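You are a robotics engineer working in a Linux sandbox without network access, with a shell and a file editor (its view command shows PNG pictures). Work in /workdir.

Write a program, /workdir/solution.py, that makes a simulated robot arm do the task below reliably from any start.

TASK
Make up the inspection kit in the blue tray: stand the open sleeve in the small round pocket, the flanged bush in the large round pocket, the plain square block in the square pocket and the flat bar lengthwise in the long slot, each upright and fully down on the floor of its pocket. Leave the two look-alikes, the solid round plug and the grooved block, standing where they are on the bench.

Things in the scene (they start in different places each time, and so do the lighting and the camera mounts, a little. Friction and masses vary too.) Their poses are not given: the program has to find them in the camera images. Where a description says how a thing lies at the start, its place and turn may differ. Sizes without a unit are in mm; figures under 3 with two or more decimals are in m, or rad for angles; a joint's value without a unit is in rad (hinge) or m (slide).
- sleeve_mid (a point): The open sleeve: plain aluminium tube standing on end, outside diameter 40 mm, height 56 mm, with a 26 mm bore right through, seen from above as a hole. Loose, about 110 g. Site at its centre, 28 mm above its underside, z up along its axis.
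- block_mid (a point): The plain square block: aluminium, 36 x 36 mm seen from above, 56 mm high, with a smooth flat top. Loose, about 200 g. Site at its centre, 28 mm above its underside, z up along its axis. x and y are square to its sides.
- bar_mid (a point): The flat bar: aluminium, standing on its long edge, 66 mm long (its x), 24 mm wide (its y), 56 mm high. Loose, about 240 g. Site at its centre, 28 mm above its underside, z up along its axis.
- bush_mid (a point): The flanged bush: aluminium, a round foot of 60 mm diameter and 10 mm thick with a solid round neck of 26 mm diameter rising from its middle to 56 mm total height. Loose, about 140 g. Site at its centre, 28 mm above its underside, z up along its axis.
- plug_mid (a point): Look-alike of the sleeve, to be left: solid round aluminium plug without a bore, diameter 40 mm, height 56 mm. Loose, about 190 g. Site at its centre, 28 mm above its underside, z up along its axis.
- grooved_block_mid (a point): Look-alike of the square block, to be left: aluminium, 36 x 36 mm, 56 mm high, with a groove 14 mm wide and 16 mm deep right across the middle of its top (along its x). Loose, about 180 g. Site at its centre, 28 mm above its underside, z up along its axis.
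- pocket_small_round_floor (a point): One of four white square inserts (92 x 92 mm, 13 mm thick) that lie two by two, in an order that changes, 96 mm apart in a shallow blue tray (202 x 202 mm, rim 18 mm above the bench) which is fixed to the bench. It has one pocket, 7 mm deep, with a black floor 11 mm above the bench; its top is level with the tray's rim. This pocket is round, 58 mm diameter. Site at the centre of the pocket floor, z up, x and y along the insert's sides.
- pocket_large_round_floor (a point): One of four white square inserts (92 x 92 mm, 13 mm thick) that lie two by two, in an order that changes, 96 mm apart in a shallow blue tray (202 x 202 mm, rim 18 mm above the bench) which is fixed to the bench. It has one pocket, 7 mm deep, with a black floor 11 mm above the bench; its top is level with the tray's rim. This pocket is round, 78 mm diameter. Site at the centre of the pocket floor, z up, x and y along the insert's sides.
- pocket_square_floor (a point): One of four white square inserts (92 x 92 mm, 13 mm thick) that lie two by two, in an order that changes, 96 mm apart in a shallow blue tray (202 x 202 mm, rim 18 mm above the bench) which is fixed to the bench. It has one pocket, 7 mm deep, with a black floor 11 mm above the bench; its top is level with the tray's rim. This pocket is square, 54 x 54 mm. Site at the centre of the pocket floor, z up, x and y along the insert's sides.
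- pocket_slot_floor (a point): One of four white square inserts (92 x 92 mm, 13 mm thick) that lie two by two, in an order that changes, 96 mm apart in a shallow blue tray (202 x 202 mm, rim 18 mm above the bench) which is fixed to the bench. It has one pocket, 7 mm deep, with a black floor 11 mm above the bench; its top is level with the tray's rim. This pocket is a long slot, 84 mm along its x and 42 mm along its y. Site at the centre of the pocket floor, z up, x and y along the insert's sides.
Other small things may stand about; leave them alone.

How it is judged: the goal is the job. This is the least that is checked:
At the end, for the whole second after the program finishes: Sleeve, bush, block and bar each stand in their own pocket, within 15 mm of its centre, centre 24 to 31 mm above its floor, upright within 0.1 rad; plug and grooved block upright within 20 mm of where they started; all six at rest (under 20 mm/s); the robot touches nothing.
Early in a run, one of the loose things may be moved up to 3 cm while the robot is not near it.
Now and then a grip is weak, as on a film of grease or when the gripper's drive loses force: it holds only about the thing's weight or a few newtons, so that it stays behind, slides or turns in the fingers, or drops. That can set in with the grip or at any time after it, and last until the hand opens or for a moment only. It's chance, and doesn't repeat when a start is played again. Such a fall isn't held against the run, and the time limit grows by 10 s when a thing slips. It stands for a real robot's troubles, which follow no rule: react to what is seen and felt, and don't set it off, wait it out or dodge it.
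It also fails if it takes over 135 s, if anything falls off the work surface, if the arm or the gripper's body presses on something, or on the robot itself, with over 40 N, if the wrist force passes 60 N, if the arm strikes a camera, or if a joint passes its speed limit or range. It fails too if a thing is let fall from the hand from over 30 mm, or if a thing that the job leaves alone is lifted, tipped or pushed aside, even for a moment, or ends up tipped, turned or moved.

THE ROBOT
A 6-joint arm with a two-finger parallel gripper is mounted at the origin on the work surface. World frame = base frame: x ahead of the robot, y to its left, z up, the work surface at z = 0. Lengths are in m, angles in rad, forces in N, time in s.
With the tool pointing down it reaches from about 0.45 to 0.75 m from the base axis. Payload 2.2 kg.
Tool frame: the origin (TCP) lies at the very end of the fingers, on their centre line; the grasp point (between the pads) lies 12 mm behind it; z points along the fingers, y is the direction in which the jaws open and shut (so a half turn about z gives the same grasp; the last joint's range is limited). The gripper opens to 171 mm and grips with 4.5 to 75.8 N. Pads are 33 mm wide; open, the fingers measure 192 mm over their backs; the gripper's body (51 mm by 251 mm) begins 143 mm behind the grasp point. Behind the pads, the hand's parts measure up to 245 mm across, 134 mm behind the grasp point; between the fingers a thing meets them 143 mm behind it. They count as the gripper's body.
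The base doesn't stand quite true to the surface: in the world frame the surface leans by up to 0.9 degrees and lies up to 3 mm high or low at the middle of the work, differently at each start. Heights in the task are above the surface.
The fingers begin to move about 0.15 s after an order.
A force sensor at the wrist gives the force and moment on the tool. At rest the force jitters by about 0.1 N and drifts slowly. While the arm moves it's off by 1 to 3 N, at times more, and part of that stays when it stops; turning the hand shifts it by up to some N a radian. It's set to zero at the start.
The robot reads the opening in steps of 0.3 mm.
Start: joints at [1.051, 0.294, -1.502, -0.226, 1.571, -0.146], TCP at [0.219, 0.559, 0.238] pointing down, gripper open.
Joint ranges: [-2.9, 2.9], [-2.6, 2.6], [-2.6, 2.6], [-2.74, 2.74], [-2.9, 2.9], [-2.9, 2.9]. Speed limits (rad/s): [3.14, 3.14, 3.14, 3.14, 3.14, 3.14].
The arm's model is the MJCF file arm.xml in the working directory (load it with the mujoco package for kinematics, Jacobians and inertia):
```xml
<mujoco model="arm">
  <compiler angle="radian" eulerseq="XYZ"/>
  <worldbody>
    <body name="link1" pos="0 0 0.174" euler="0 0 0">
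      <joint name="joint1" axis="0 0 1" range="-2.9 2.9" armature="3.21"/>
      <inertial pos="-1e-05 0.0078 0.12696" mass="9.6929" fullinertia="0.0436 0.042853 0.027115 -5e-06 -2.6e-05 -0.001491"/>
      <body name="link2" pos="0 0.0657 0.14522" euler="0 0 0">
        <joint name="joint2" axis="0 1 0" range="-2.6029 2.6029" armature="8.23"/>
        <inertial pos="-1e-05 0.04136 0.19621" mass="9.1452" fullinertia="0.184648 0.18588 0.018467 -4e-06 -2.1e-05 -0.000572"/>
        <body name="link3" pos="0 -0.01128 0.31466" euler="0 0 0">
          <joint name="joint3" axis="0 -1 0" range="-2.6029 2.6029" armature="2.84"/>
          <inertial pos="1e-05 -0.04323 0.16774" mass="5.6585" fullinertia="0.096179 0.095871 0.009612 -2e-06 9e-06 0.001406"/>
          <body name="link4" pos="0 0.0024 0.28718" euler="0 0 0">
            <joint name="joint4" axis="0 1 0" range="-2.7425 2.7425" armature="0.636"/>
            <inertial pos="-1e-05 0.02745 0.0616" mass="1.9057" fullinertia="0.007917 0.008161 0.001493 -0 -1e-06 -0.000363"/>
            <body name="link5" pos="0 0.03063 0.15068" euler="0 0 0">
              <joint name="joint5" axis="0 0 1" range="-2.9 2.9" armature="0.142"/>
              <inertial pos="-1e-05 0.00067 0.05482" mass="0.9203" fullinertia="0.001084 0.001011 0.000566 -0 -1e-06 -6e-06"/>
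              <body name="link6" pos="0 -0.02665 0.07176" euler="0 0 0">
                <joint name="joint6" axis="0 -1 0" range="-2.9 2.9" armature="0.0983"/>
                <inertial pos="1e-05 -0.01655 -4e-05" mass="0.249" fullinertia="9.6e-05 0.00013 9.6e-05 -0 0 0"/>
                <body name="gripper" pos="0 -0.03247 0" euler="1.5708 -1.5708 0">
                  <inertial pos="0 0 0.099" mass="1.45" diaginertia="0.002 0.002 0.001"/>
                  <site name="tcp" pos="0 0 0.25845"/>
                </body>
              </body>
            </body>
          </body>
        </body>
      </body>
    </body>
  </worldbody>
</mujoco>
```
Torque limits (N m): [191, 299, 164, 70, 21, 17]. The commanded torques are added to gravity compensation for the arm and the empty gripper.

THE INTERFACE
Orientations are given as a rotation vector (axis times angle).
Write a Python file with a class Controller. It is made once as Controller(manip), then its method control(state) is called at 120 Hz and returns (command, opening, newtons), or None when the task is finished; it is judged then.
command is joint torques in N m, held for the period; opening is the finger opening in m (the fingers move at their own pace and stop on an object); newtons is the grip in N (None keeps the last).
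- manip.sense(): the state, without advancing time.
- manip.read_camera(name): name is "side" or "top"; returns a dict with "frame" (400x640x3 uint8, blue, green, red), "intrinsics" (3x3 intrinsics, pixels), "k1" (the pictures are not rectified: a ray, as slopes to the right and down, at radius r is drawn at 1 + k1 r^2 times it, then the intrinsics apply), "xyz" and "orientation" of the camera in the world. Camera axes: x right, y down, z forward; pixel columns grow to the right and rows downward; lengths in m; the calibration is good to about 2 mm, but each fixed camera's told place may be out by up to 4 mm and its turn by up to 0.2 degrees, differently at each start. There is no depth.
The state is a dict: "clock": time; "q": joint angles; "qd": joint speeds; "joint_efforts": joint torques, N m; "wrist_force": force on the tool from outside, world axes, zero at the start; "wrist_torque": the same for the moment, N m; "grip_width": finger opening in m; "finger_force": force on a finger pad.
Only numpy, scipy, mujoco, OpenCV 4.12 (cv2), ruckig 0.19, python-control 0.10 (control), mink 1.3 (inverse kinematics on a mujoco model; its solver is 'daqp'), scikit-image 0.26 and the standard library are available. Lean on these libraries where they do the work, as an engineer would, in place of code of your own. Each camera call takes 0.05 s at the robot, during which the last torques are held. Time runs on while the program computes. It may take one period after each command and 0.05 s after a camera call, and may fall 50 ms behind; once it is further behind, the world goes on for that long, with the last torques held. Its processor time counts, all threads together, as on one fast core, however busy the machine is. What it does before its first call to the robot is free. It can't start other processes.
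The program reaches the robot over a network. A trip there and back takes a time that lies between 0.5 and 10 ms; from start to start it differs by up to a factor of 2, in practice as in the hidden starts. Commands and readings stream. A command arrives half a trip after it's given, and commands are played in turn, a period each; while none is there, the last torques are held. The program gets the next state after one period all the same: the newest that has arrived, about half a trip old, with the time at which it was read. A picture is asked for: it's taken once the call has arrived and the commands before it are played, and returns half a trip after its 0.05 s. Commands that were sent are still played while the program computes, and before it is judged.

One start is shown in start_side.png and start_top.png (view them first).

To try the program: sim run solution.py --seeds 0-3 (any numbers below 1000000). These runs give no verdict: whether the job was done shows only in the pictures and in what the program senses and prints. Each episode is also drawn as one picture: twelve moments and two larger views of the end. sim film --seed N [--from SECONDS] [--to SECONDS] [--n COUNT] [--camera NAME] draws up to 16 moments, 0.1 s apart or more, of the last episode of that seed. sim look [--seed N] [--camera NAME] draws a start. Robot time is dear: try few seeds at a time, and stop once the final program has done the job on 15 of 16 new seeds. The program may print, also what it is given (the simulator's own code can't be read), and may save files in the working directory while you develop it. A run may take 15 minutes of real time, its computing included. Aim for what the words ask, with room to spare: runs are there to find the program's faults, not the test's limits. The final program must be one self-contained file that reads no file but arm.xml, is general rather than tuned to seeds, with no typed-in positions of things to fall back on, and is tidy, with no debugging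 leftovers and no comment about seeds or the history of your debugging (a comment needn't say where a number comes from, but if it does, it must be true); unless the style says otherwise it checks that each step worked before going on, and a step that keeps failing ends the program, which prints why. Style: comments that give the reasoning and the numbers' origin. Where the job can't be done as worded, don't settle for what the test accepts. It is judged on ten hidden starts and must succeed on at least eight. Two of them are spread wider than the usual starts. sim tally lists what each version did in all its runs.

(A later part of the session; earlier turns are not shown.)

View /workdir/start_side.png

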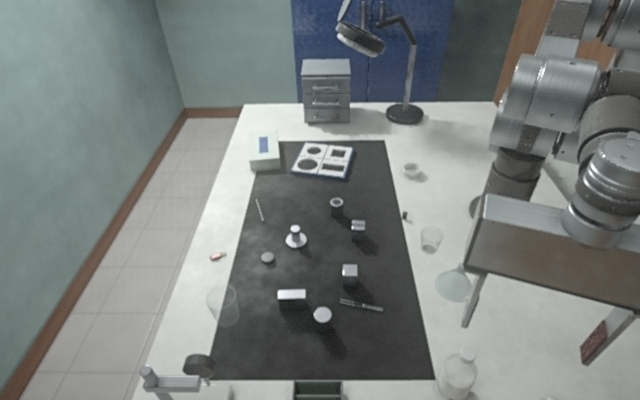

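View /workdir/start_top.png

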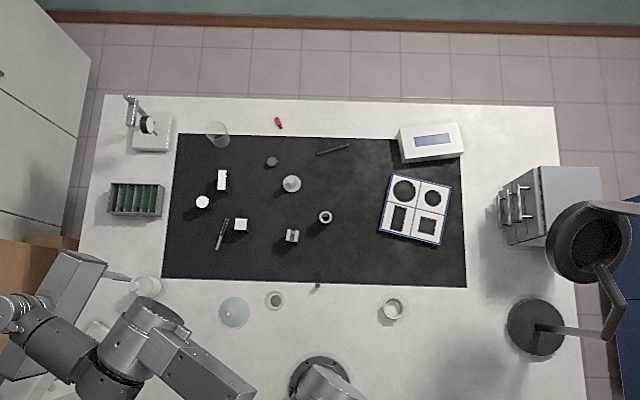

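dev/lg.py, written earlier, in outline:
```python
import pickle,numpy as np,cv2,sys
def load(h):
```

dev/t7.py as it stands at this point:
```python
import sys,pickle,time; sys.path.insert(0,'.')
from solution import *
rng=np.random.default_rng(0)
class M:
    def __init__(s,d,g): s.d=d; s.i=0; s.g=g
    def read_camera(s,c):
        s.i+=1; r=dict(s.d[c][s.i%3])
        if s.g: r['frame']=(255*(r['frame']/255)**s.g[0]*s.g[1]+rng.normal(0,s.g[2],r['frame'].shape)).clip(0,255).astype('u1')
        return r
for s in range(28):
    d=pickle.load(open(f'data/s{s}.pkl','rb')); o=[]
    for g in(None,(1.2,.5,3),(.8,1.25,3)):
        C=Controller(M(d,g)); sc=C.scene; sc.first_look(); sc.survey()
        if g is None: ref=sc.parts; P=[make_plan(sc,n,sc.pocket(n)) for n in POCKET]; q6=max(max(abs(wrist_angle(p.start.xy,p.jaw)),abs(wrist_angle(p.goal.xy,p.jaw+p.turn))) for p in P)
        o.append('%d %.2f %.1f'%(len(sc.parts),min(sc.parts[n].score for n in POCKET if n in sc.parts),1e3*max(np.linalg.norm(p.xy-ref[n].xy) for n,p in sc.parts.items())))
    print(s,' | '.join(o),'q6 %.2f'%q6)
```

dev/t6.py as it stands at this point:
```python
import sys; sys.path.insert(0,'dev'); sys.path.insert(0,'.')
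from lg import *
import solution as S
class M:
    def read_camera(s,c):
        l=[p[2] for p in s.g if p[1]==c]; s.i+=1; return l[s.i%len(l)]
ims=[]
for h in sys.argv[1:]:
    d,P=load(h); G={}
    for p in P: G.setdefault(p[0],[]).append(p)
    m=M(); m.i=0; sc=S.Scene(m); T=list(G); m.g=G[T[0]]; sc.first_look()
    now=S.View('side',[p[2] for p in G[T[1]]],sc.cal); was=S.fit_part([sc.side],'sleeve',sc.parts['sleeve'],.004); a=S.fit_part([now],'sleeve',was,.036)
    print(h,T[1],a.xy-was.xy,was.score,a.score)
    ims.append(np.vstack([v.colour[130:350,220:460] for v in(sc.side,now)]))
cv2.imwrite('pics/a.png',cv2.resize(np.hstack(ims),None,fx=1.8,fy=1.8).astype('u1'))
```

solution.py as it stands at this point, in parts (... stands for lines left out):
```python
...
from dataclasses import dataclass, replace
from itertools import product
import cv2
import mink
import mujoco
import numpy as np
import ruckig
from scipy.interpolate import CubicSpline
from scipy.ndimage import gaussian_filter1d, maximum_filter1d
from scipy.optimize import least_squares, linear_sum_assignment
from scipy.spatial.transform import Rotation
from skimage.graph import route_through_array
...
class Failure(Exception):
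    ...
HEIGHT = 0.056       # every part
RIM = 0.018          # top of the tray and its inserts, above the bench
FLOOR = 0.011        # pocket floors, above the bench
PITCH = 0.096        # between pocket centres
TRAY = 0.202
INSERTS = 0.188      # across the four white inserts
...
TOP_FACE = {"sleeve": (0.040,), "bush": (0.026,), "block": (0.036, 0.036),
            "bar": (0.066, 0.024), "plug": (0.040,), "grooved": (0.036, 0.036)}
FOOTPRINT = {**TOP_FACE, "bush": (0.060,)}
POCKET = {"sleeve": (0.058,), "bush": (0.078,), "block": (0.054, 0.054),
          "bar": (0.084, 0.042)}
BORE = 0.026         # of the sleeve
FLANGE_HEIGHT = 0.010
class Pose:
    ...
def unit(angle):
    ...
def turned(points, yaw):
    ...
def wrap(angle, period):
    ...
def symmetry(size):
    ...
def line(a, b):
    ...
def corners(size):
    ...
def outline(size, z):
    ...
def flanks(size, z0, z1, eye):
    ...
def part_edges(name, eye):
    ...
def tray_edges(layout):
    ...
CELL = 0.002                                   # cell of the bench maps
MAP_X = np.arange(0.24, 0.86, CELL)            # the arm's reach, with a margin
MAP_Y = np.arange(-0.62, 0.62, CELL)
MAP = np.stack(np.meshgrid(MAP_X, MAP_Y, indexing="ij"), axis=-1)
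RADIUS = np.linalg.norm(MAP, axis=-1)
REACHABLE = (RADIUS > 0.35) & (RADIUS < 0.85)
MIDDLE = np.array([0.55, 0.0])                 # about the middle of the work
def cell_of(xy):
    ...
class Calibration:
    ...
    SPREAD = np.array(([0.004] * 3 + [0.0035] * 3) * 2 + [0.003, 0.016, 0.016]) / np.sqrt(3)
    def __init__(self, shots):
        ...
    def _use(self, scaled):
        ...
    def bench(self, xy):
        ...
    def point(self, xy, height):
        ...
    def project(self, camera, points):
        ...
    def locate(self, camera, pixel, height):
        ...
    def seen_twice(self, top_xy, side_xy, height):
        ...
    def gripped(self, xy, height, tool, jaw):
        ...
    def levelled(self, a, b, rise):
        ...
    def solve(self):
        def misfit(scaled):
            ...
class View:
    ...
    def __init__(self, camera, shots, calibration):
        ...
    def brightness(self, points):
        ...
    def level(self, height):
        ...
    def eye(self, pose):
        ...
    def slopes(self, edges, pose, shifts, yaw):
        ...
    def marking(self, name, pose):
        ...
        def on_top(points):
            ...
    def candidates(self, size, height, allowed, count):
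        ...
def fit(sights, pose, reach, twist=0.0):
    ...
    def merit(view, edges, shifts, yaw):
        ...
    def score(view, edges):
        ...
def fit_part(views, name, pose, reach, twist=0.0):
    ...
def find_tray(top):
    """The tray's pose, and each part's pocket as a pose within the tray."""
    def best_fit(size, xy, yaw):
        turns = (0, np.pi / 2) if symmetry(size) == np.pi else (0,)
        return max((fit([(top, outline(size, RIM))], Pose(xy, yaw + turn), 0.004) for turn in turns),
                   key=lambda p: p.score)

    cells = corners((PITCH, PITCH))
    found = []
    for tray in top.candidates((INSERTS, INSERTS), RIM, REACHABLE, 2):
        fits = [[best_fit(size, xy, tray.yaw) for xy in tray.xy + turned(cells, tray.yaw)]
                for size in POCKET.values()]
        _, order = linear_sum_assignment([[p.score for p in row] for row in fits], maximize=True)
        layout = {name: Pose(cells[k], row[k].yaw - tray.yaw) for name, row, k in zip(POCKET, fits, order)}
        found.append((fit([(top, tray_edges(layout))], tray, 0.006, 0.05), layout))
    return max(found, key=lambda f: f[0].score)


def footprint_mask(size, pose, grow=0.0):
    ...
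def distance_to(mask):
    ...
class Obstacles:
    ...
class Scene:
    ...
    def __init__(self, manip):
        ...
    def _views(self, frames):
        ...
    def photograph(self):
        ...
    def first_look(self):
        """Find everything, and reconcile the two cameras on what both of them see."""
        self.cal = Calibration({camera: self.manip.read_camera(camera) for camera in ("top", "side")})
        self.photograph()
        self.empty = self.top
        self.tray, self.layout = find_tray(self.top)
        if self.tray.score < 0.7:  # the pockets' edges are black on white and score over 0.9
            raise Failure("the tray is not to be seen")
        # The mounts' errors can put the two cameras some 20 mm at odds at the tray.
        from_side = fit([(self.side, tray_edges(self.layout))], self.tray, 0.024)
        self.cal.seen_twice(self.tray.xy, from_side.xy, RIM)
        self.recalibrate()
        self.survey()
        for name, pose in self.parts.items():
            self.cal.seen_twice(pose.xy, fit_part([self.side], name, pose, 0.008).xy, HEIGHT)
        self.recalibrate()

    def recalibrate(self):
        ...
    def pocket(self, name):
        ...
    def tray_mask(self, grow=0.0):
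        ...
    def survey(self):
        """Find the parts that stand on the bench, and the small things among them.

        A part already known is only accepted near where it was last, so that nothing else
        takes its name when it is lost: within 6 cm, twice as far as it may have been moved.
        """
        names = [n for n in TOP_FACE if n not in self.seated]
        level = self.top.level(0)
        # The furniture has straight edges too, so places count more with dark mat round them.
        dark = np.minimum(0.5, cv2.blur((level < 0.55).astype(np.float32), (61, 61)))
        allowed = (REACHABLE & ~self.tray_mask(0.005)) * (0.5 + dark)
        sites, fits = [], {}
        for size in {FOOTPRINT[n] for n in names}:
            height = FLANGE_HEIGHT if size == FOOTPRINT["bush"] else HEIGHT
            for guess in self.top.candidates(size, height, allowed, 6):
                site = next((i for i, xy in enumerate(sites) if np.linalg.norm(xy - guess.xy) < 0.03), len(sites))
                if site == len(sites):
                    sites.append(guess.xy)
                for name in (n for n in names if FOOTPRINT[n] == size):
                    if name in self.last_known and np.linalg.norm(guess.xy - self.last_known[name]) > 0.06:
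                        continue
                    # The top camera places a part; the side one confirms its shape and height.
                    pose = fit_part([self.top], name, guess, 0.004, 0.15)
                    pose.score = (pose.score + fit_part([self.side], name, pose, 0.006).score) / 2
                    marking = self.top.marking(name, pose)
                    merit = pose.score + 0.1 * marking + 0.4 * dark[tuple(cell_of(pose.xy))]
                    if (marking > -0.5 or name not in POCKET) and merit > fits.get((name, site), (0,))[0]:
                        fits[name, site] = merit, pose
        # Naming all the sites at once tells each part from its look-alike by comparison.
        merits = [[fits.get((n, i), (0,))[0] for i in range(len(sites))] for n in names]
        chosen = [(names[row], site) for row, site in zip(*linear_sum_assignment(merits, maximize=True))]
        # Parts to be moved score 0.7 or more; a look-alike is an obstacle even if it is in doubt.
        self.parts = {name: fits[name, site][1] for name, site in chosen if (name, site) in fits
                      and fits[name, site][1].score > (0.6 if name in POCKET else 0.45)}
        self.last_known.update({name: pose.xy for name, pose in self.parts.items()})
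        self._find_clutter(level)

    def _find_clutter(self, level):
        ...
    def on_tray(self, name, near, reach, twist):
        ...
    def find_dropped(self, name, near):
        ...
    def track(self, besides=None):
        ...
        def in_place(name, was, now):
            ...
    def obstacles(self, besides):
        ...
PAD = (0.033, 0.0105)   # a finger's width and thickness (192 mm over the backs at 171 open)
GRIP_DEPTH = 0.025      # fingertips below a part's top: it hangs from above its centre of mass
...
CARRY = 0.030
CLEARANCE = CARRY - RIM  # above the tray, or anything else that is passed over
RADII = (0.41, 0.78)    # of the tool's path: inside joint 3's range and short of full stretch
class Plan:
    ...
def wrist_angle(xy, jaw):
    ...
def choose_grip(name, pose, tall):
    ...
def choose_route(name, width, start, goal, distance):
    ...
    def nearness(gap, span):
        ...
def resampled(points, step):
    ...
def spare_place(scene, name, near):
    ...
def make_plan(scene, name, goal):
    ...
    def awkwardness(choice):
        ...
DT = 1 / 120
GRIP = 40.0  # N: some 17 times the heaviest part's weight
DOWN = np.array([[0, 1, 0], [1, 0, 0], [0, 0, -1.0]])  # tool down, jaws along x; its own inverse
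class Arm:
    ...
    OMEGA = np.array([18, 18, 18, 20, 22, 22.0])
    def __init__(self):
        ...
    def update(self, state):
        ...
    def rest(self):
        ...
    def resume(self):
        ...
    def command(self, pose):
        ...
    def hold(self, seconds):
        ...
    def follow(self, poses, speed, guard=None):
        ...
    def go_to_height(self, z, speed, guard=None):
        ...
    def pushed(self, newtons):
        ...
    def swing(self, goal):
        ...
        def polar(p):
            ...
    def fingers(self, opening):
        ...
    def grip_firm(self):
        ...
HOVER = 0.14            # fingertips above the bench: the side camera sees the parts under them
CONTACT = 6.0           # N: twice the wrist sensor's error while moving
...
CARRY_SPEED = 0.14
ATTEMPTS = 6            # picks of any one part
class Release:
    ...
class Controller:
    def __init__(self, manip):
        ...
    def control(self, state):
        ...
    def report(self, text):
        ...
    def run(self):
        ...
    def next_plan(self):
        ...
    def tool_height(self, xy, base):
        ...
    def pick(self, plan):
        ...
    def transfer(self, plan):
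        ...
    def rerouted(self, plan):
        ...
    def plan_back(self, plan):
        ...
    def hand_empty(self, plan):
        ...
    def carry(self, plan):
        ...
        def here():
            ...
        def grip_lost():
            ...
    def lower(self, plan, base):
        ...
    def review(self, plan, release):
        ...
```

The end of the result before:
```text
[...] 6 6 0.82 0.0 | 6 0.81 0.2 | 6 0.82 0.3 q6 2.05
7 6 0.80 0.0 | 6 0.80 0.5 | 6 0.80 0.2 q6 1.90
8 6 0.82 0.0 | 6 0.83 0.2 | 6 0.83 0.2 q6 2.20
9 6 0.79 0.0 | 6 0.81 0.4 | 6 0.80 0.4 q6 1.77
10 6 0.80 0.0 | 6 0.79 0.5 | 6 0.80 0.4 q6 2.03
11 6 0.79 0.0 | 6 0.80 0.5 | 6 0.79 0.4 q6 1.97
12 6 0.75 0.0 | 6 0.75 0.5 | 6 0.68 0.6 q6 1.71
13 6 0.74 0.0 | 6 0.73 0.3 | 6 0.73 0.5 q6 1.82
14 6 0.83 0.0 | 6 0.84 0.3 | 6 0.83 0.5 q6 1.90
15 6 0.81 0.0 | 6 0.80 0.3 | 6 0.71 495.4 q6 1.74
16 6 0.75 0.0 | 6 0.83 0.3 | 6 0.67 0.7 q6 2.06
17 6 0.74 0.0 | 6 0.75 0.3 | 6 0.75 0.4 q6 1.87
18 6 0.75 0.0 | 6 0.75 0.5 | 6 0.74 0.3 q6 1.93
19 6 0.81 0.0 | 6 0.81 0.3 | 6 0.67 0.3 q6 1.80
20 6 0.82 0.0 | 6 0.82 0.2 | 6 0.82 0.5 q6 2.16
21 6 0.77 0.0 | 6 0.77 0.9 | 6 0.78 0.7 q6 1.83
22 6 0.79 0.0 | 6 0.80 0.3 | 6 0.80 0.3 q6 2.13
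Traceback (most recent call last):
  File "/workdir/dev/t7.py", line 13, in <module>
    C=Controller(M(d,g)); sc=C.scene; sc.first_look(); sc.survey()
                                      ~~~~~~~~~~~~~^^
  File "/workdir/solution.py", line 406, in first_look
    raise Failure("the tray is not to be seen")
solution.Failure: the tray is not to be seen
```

```bash
cd /workdir; cat > dev/t8.py <<'E'
exec(open('dev/t7.py').read().split('for s in range(28)')[0])
ims=[]
for s in(15,23):
    d=pickle.load(open(f'data/s{s}.pkl','rb')); C=Controller(M(d,(.8,1.25,3))); sc=C.scene
    try: sc.first_look()
    except Failure: pass
    print(s,sc.tray,[(p.xy,p.yaw) for p in sc.top.candidates((INSERTS,INSERTS),RIM,REACHABLE,5)]); print({n:(p.xy.round(3),round(p.score,2)) for n,p in sc.parts.items()})
    ims.append(np.hstack([(sc.top.level(.018)[::-1,::-1]*220).clip(0,255),(sc.side.grey[80:390,150:500]*220).clip(0,255)]))
cv2.imwrite('pics/a.png',cv2.resize(np.vstack(ims).astype('u1'),None,fx=1.7,fy=1.7))
E
python dev/t8.py; python - <<'E'
import sys; sys.path.insert(0,'/workdir/dev')
from lg import *
d,_=load('8e2b0d'); plot(d,60,80,'/workdir/pics/b.png')
E
```

View /workdir/pics/a.png

View /workdir/pics/b.png

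```text
15 Pose(xy=array([ 0.63264495, -0.09863601]), yaw=np.float64(1.2497653110568083), base=0.0, score=np.float64(0.9295239227850622)) [(array([ 0.634, -0.098]), np.float64(1.2637653110568083)), (array([ 0.402, -0.352]), np.float64(0.0)), (array([0.404, 0.422]), np.float64(0.0)), (array([0.706, 0.422]), np.float64(0.0)), (array([0.522, 0.604]), np.float64(0.0))]
{'sleeve': (array([0.466, 0.064]), np.float64(0.92)), 'bush': (array([0.639, 0.325]), np.float64(0.77)), 'block': (array([0.536, 0.167]), np.float64(0.81)), 'bar': (array([0.546, 0.557]), np.float64(0.74)), 'plug': (array([0.588, 0.104]), np.float64(0.89)), 'grooved': (array([0.406, 0.24 ]), np.float64(0.77))}
23 Pose(xy=array([ 0.39533333, -0.36888889]), yaw=np.float64(0.022000000000000002), base=0.0, score=np.float64(0.14634845982293535)) [(array([ 0.404, -0.364]), np.float64(0.0)), (array([0.71 , 0.414]), np.float64(0.0)), (array([ 0.596, -0.276]), np.float64(1.3088997864516945)), (array([0.406, 0.414]), np.float64(0.0)), (array([0.524, 0.604]), np.float64(0.0))]
{}
```

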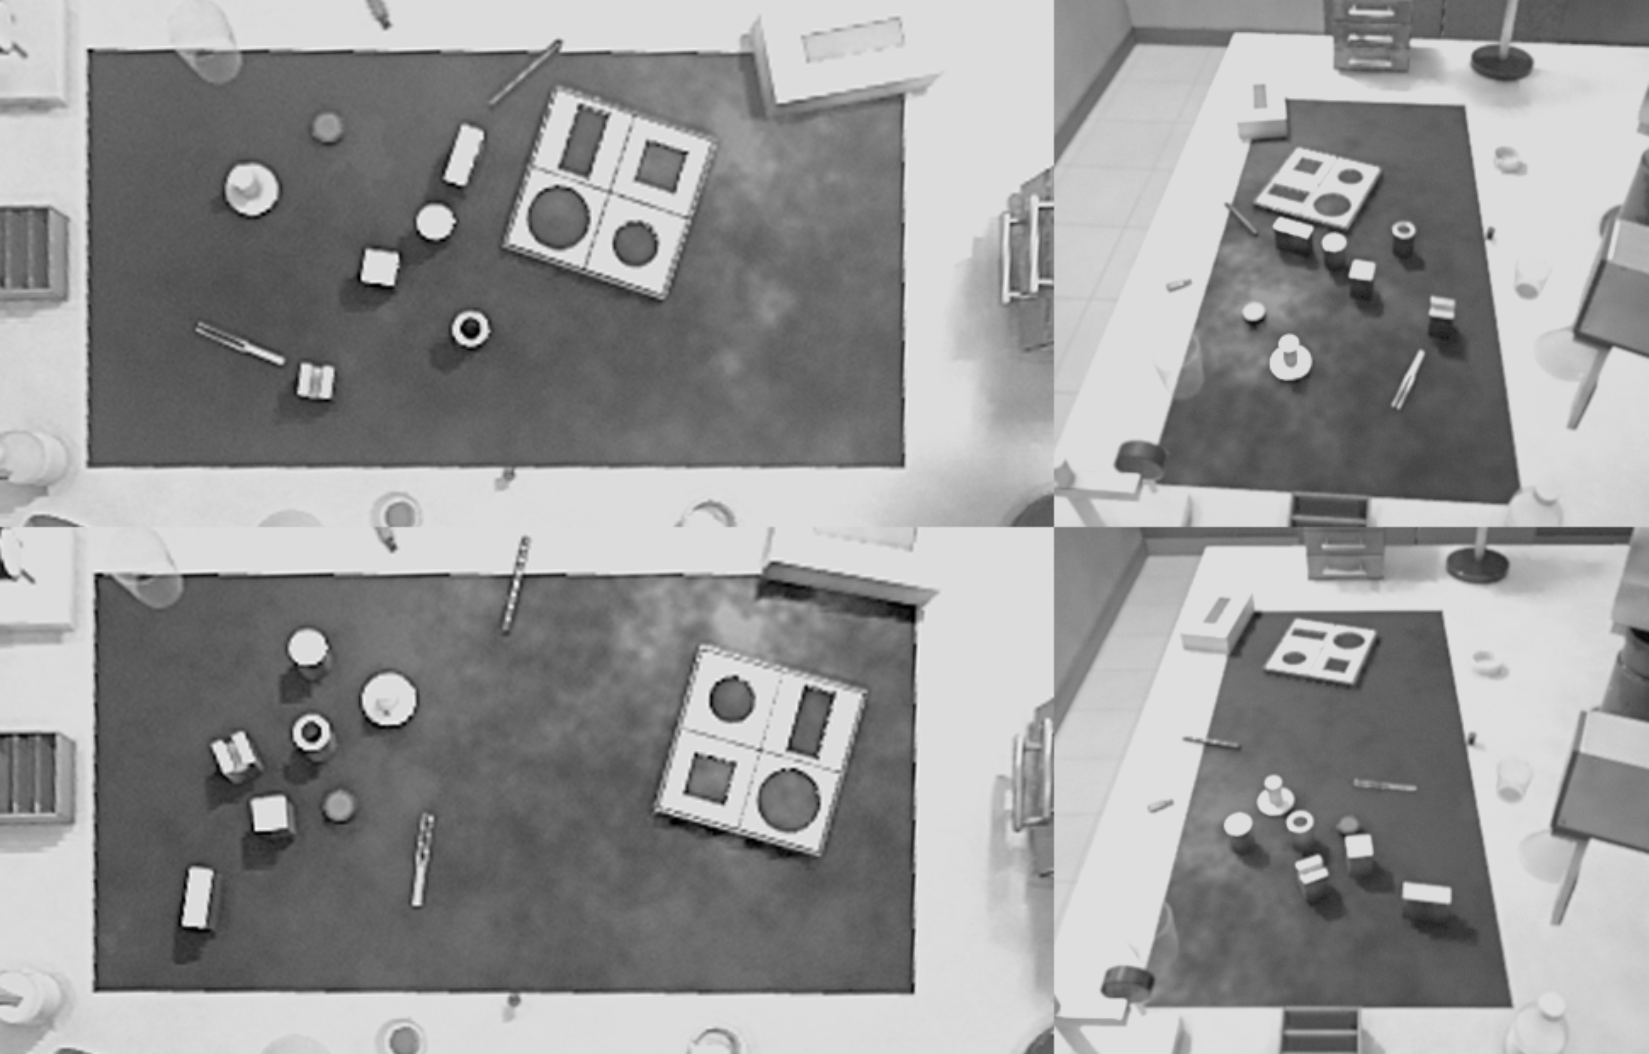

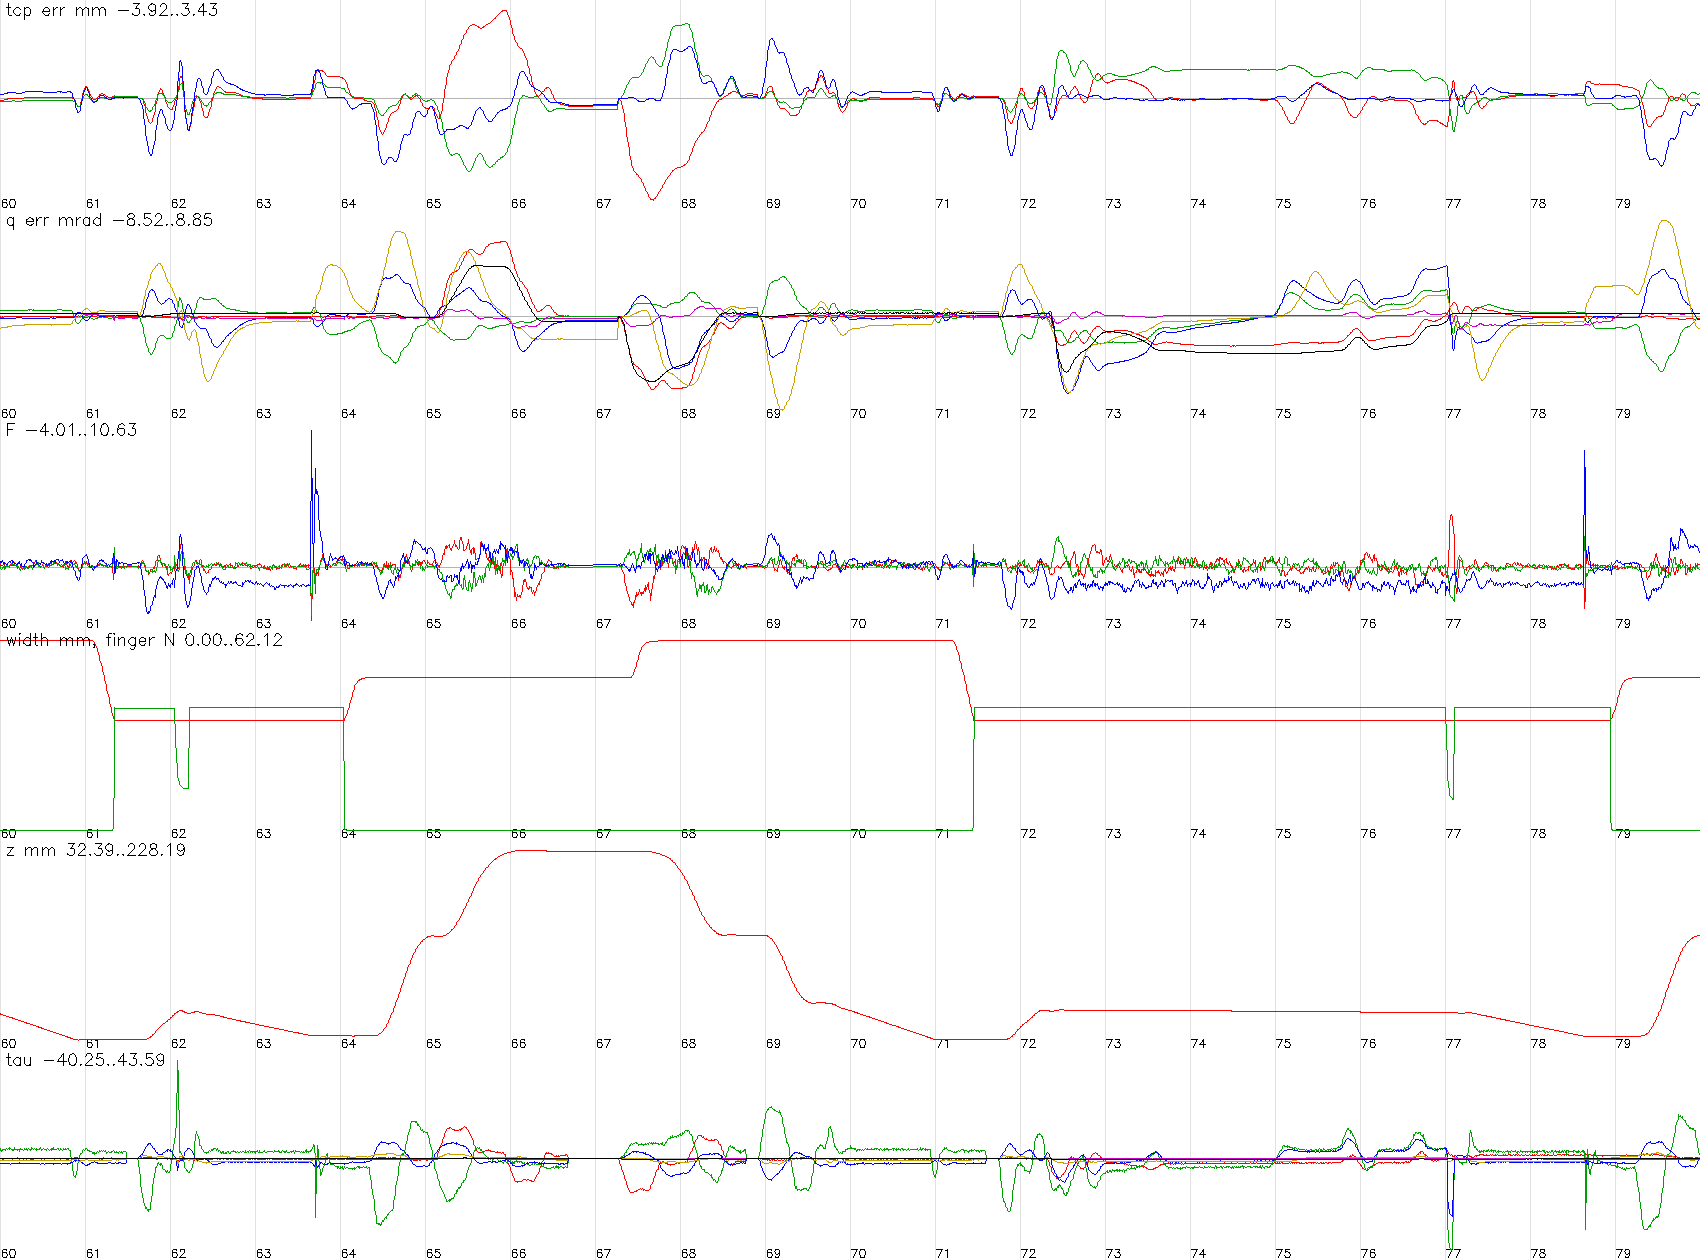

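```bash
cd /workdir; python - <<'E'
s=open('solution.py').read()
def rep(a,b):
    global s
    assert s.count(a)==1,(s.count(a),a)
    s=s.replace(a,b)
rep("    found = []\n    for tray in top.candidates((INSERTS, INSERTS), RIM, REACHABLE, 2):","    # The mat's corners match half of the square too, so the pockets must bear it out.\n    for tray in top.candidates((INSERTS, INSERTS), RIM, REACHABLE, 12):")
rep('''        found.append((fit([(top, tray_edges(layout))], tray, 0.006, 0.05), layout))
    return max(found, key=lambda f: f[0].score)
''','''        tray = fit([(top, tray_edges(layout))], tray, 0.006, 0.05)
        if tray.score > 0.75:  # the pockets' edges are black on white and score over 0.9
            return tray, layout
    raise Failure("the tray is not to be seen")
''')
rep('''        if self.tray.score < 0.7:  # the pockets' edges are black on white and score over 0.9
            raise Failure("the tray is not to be seen")
''','')
rep('''        # The furniture has straight edges too, so places count more with dark mat round them.
        dark = np.minimum(0.5, cv2.blur((level < 0.55).astype(np.float32), (61, 61)))
''','''        # The furniture has straight edges too, so places count more with the mat round them.
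        # The mat is the largest dark region; on its edge, half of the surroundings are mat.
        regions = cv2.connectedComponents((level < 0.55).astype(np.uint8), connectivity=4)[1]
        mat = regions == np.argmax(np.bincount(regions[regions > 0]))
        on_mat = np.minimum(0.5, cv2.blur(mat.astype(np.float32), (61, 61)))
''')
rep("(0.5 + dark)","(0.5 + on_mat)")
rep("0.4 * dark[","0.4 * on_mat[")
open('solution.py','w').write(s)
E
python dev/t7.py; python -m pyflakes solution.py 2>/dev/null; awk 'length>120' solution.py
```

```text
0 6 0.81 0.0 | 6 0.81 0.5 | 6 0.82 0.5 q6 1.91
1 6 0.84 0.0 | 6 0.85 0.5 | 6 0.84 0.5 q6 2.03
2 6 0.80 0.0 | 6 0.81 0.5 | 6 0.74 0.5 q6 2.21
3 6 0.78 0.0 | 6 0.79 0.5 | 6 0.78 0.7 q6 2.28
4 6 0.72 0.0 | 6 0.73 0.5 | 6 0.72 0.3 q6 1.94
5 6 0.79 0.0 | 6 0.78 0.5 | 6 0.80 0.5 q6 1.73
6 6 0.82 0.0 | 6 0.81 0.2 | 6 0.82 0.3 q6 2.05
7 6 0.80 0.0 | 6 0.80 0.5 | 6 0.80 0.2 q6 1.90
8 6 0.82 0.0 | 6 0.83 0.2 | 6 0.83 0.2 q6 2.20
9 6 0.79 0.0 | 6 0.81 0.4 | 6 0.80 0.4 q6 1.77
10 6 0.80 0.0 | 6 0.79 0.5 | 6 0.80 0.4 q6 2.03
11 6 0.79 0.0 | 6 0.80 0.5 | 6 0.79 0.4 q6 1.97
12 6 0.75 0.0 | 6 0.75 0.5 | 6 0.68 0.6 q6 1.71
13 6 0.74 0.0 | 6 0.73 0.3 | 6 0.73 0.5 q6 1.82
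14 6 0.83 0.0 | 6 0.84 0.3 | 6 0.83 0.5 q6 1.90
15 6 0.81 0.0 | 6 0.80 0.3 | 6 0.72 1.1 q6 1.74
16 6 0.75 0.0 | 6 0.83 0.3 | 6 0.67 0.7 q6 2.06
17 6 0.74 0.0 | 6 0.75 0.3 | 6 0.75 0.4 q6 1.87
18 6 0.75 0.0 | 6 0.75 0.5 | 6 0.74 0.3 q6 1.93
19 6 0.81 0.0 | 6 0.81 0.3 | 6 0.67 0.3 q6 1.80
20 6 0.82 0.0 | 6 0.82 0.2 | 6 0.82 0.5 q6 2.16
21 6 0.77 0.0 | 6 0.77 0.9 | 6 0.78 0.7 q6 1.83
22 6 0.79 0.0 | 6 0.80 0.3 | 6 0.80 0.3 q6 2.13
23 6 0.84 0.0 | 6 0.84 0.3 | 6 0.81 0.5 q6 1.86
24 6 0.75 0.0 | 6 0.75 0.4 | 6 0.74 0.3 q6 1.96
25 6 0.86 0.0 | 6 0.86 0.3 | 6 0.86 0.3 q6 2.01
26 6 0.83 0.0 | 6 0.83 0.3 | 6 0.83 0.4 q6 2.06
27 6 0.83 0.0 | 6 0.84 0.2 | 6 0.83 0.3 q6 1.84
```

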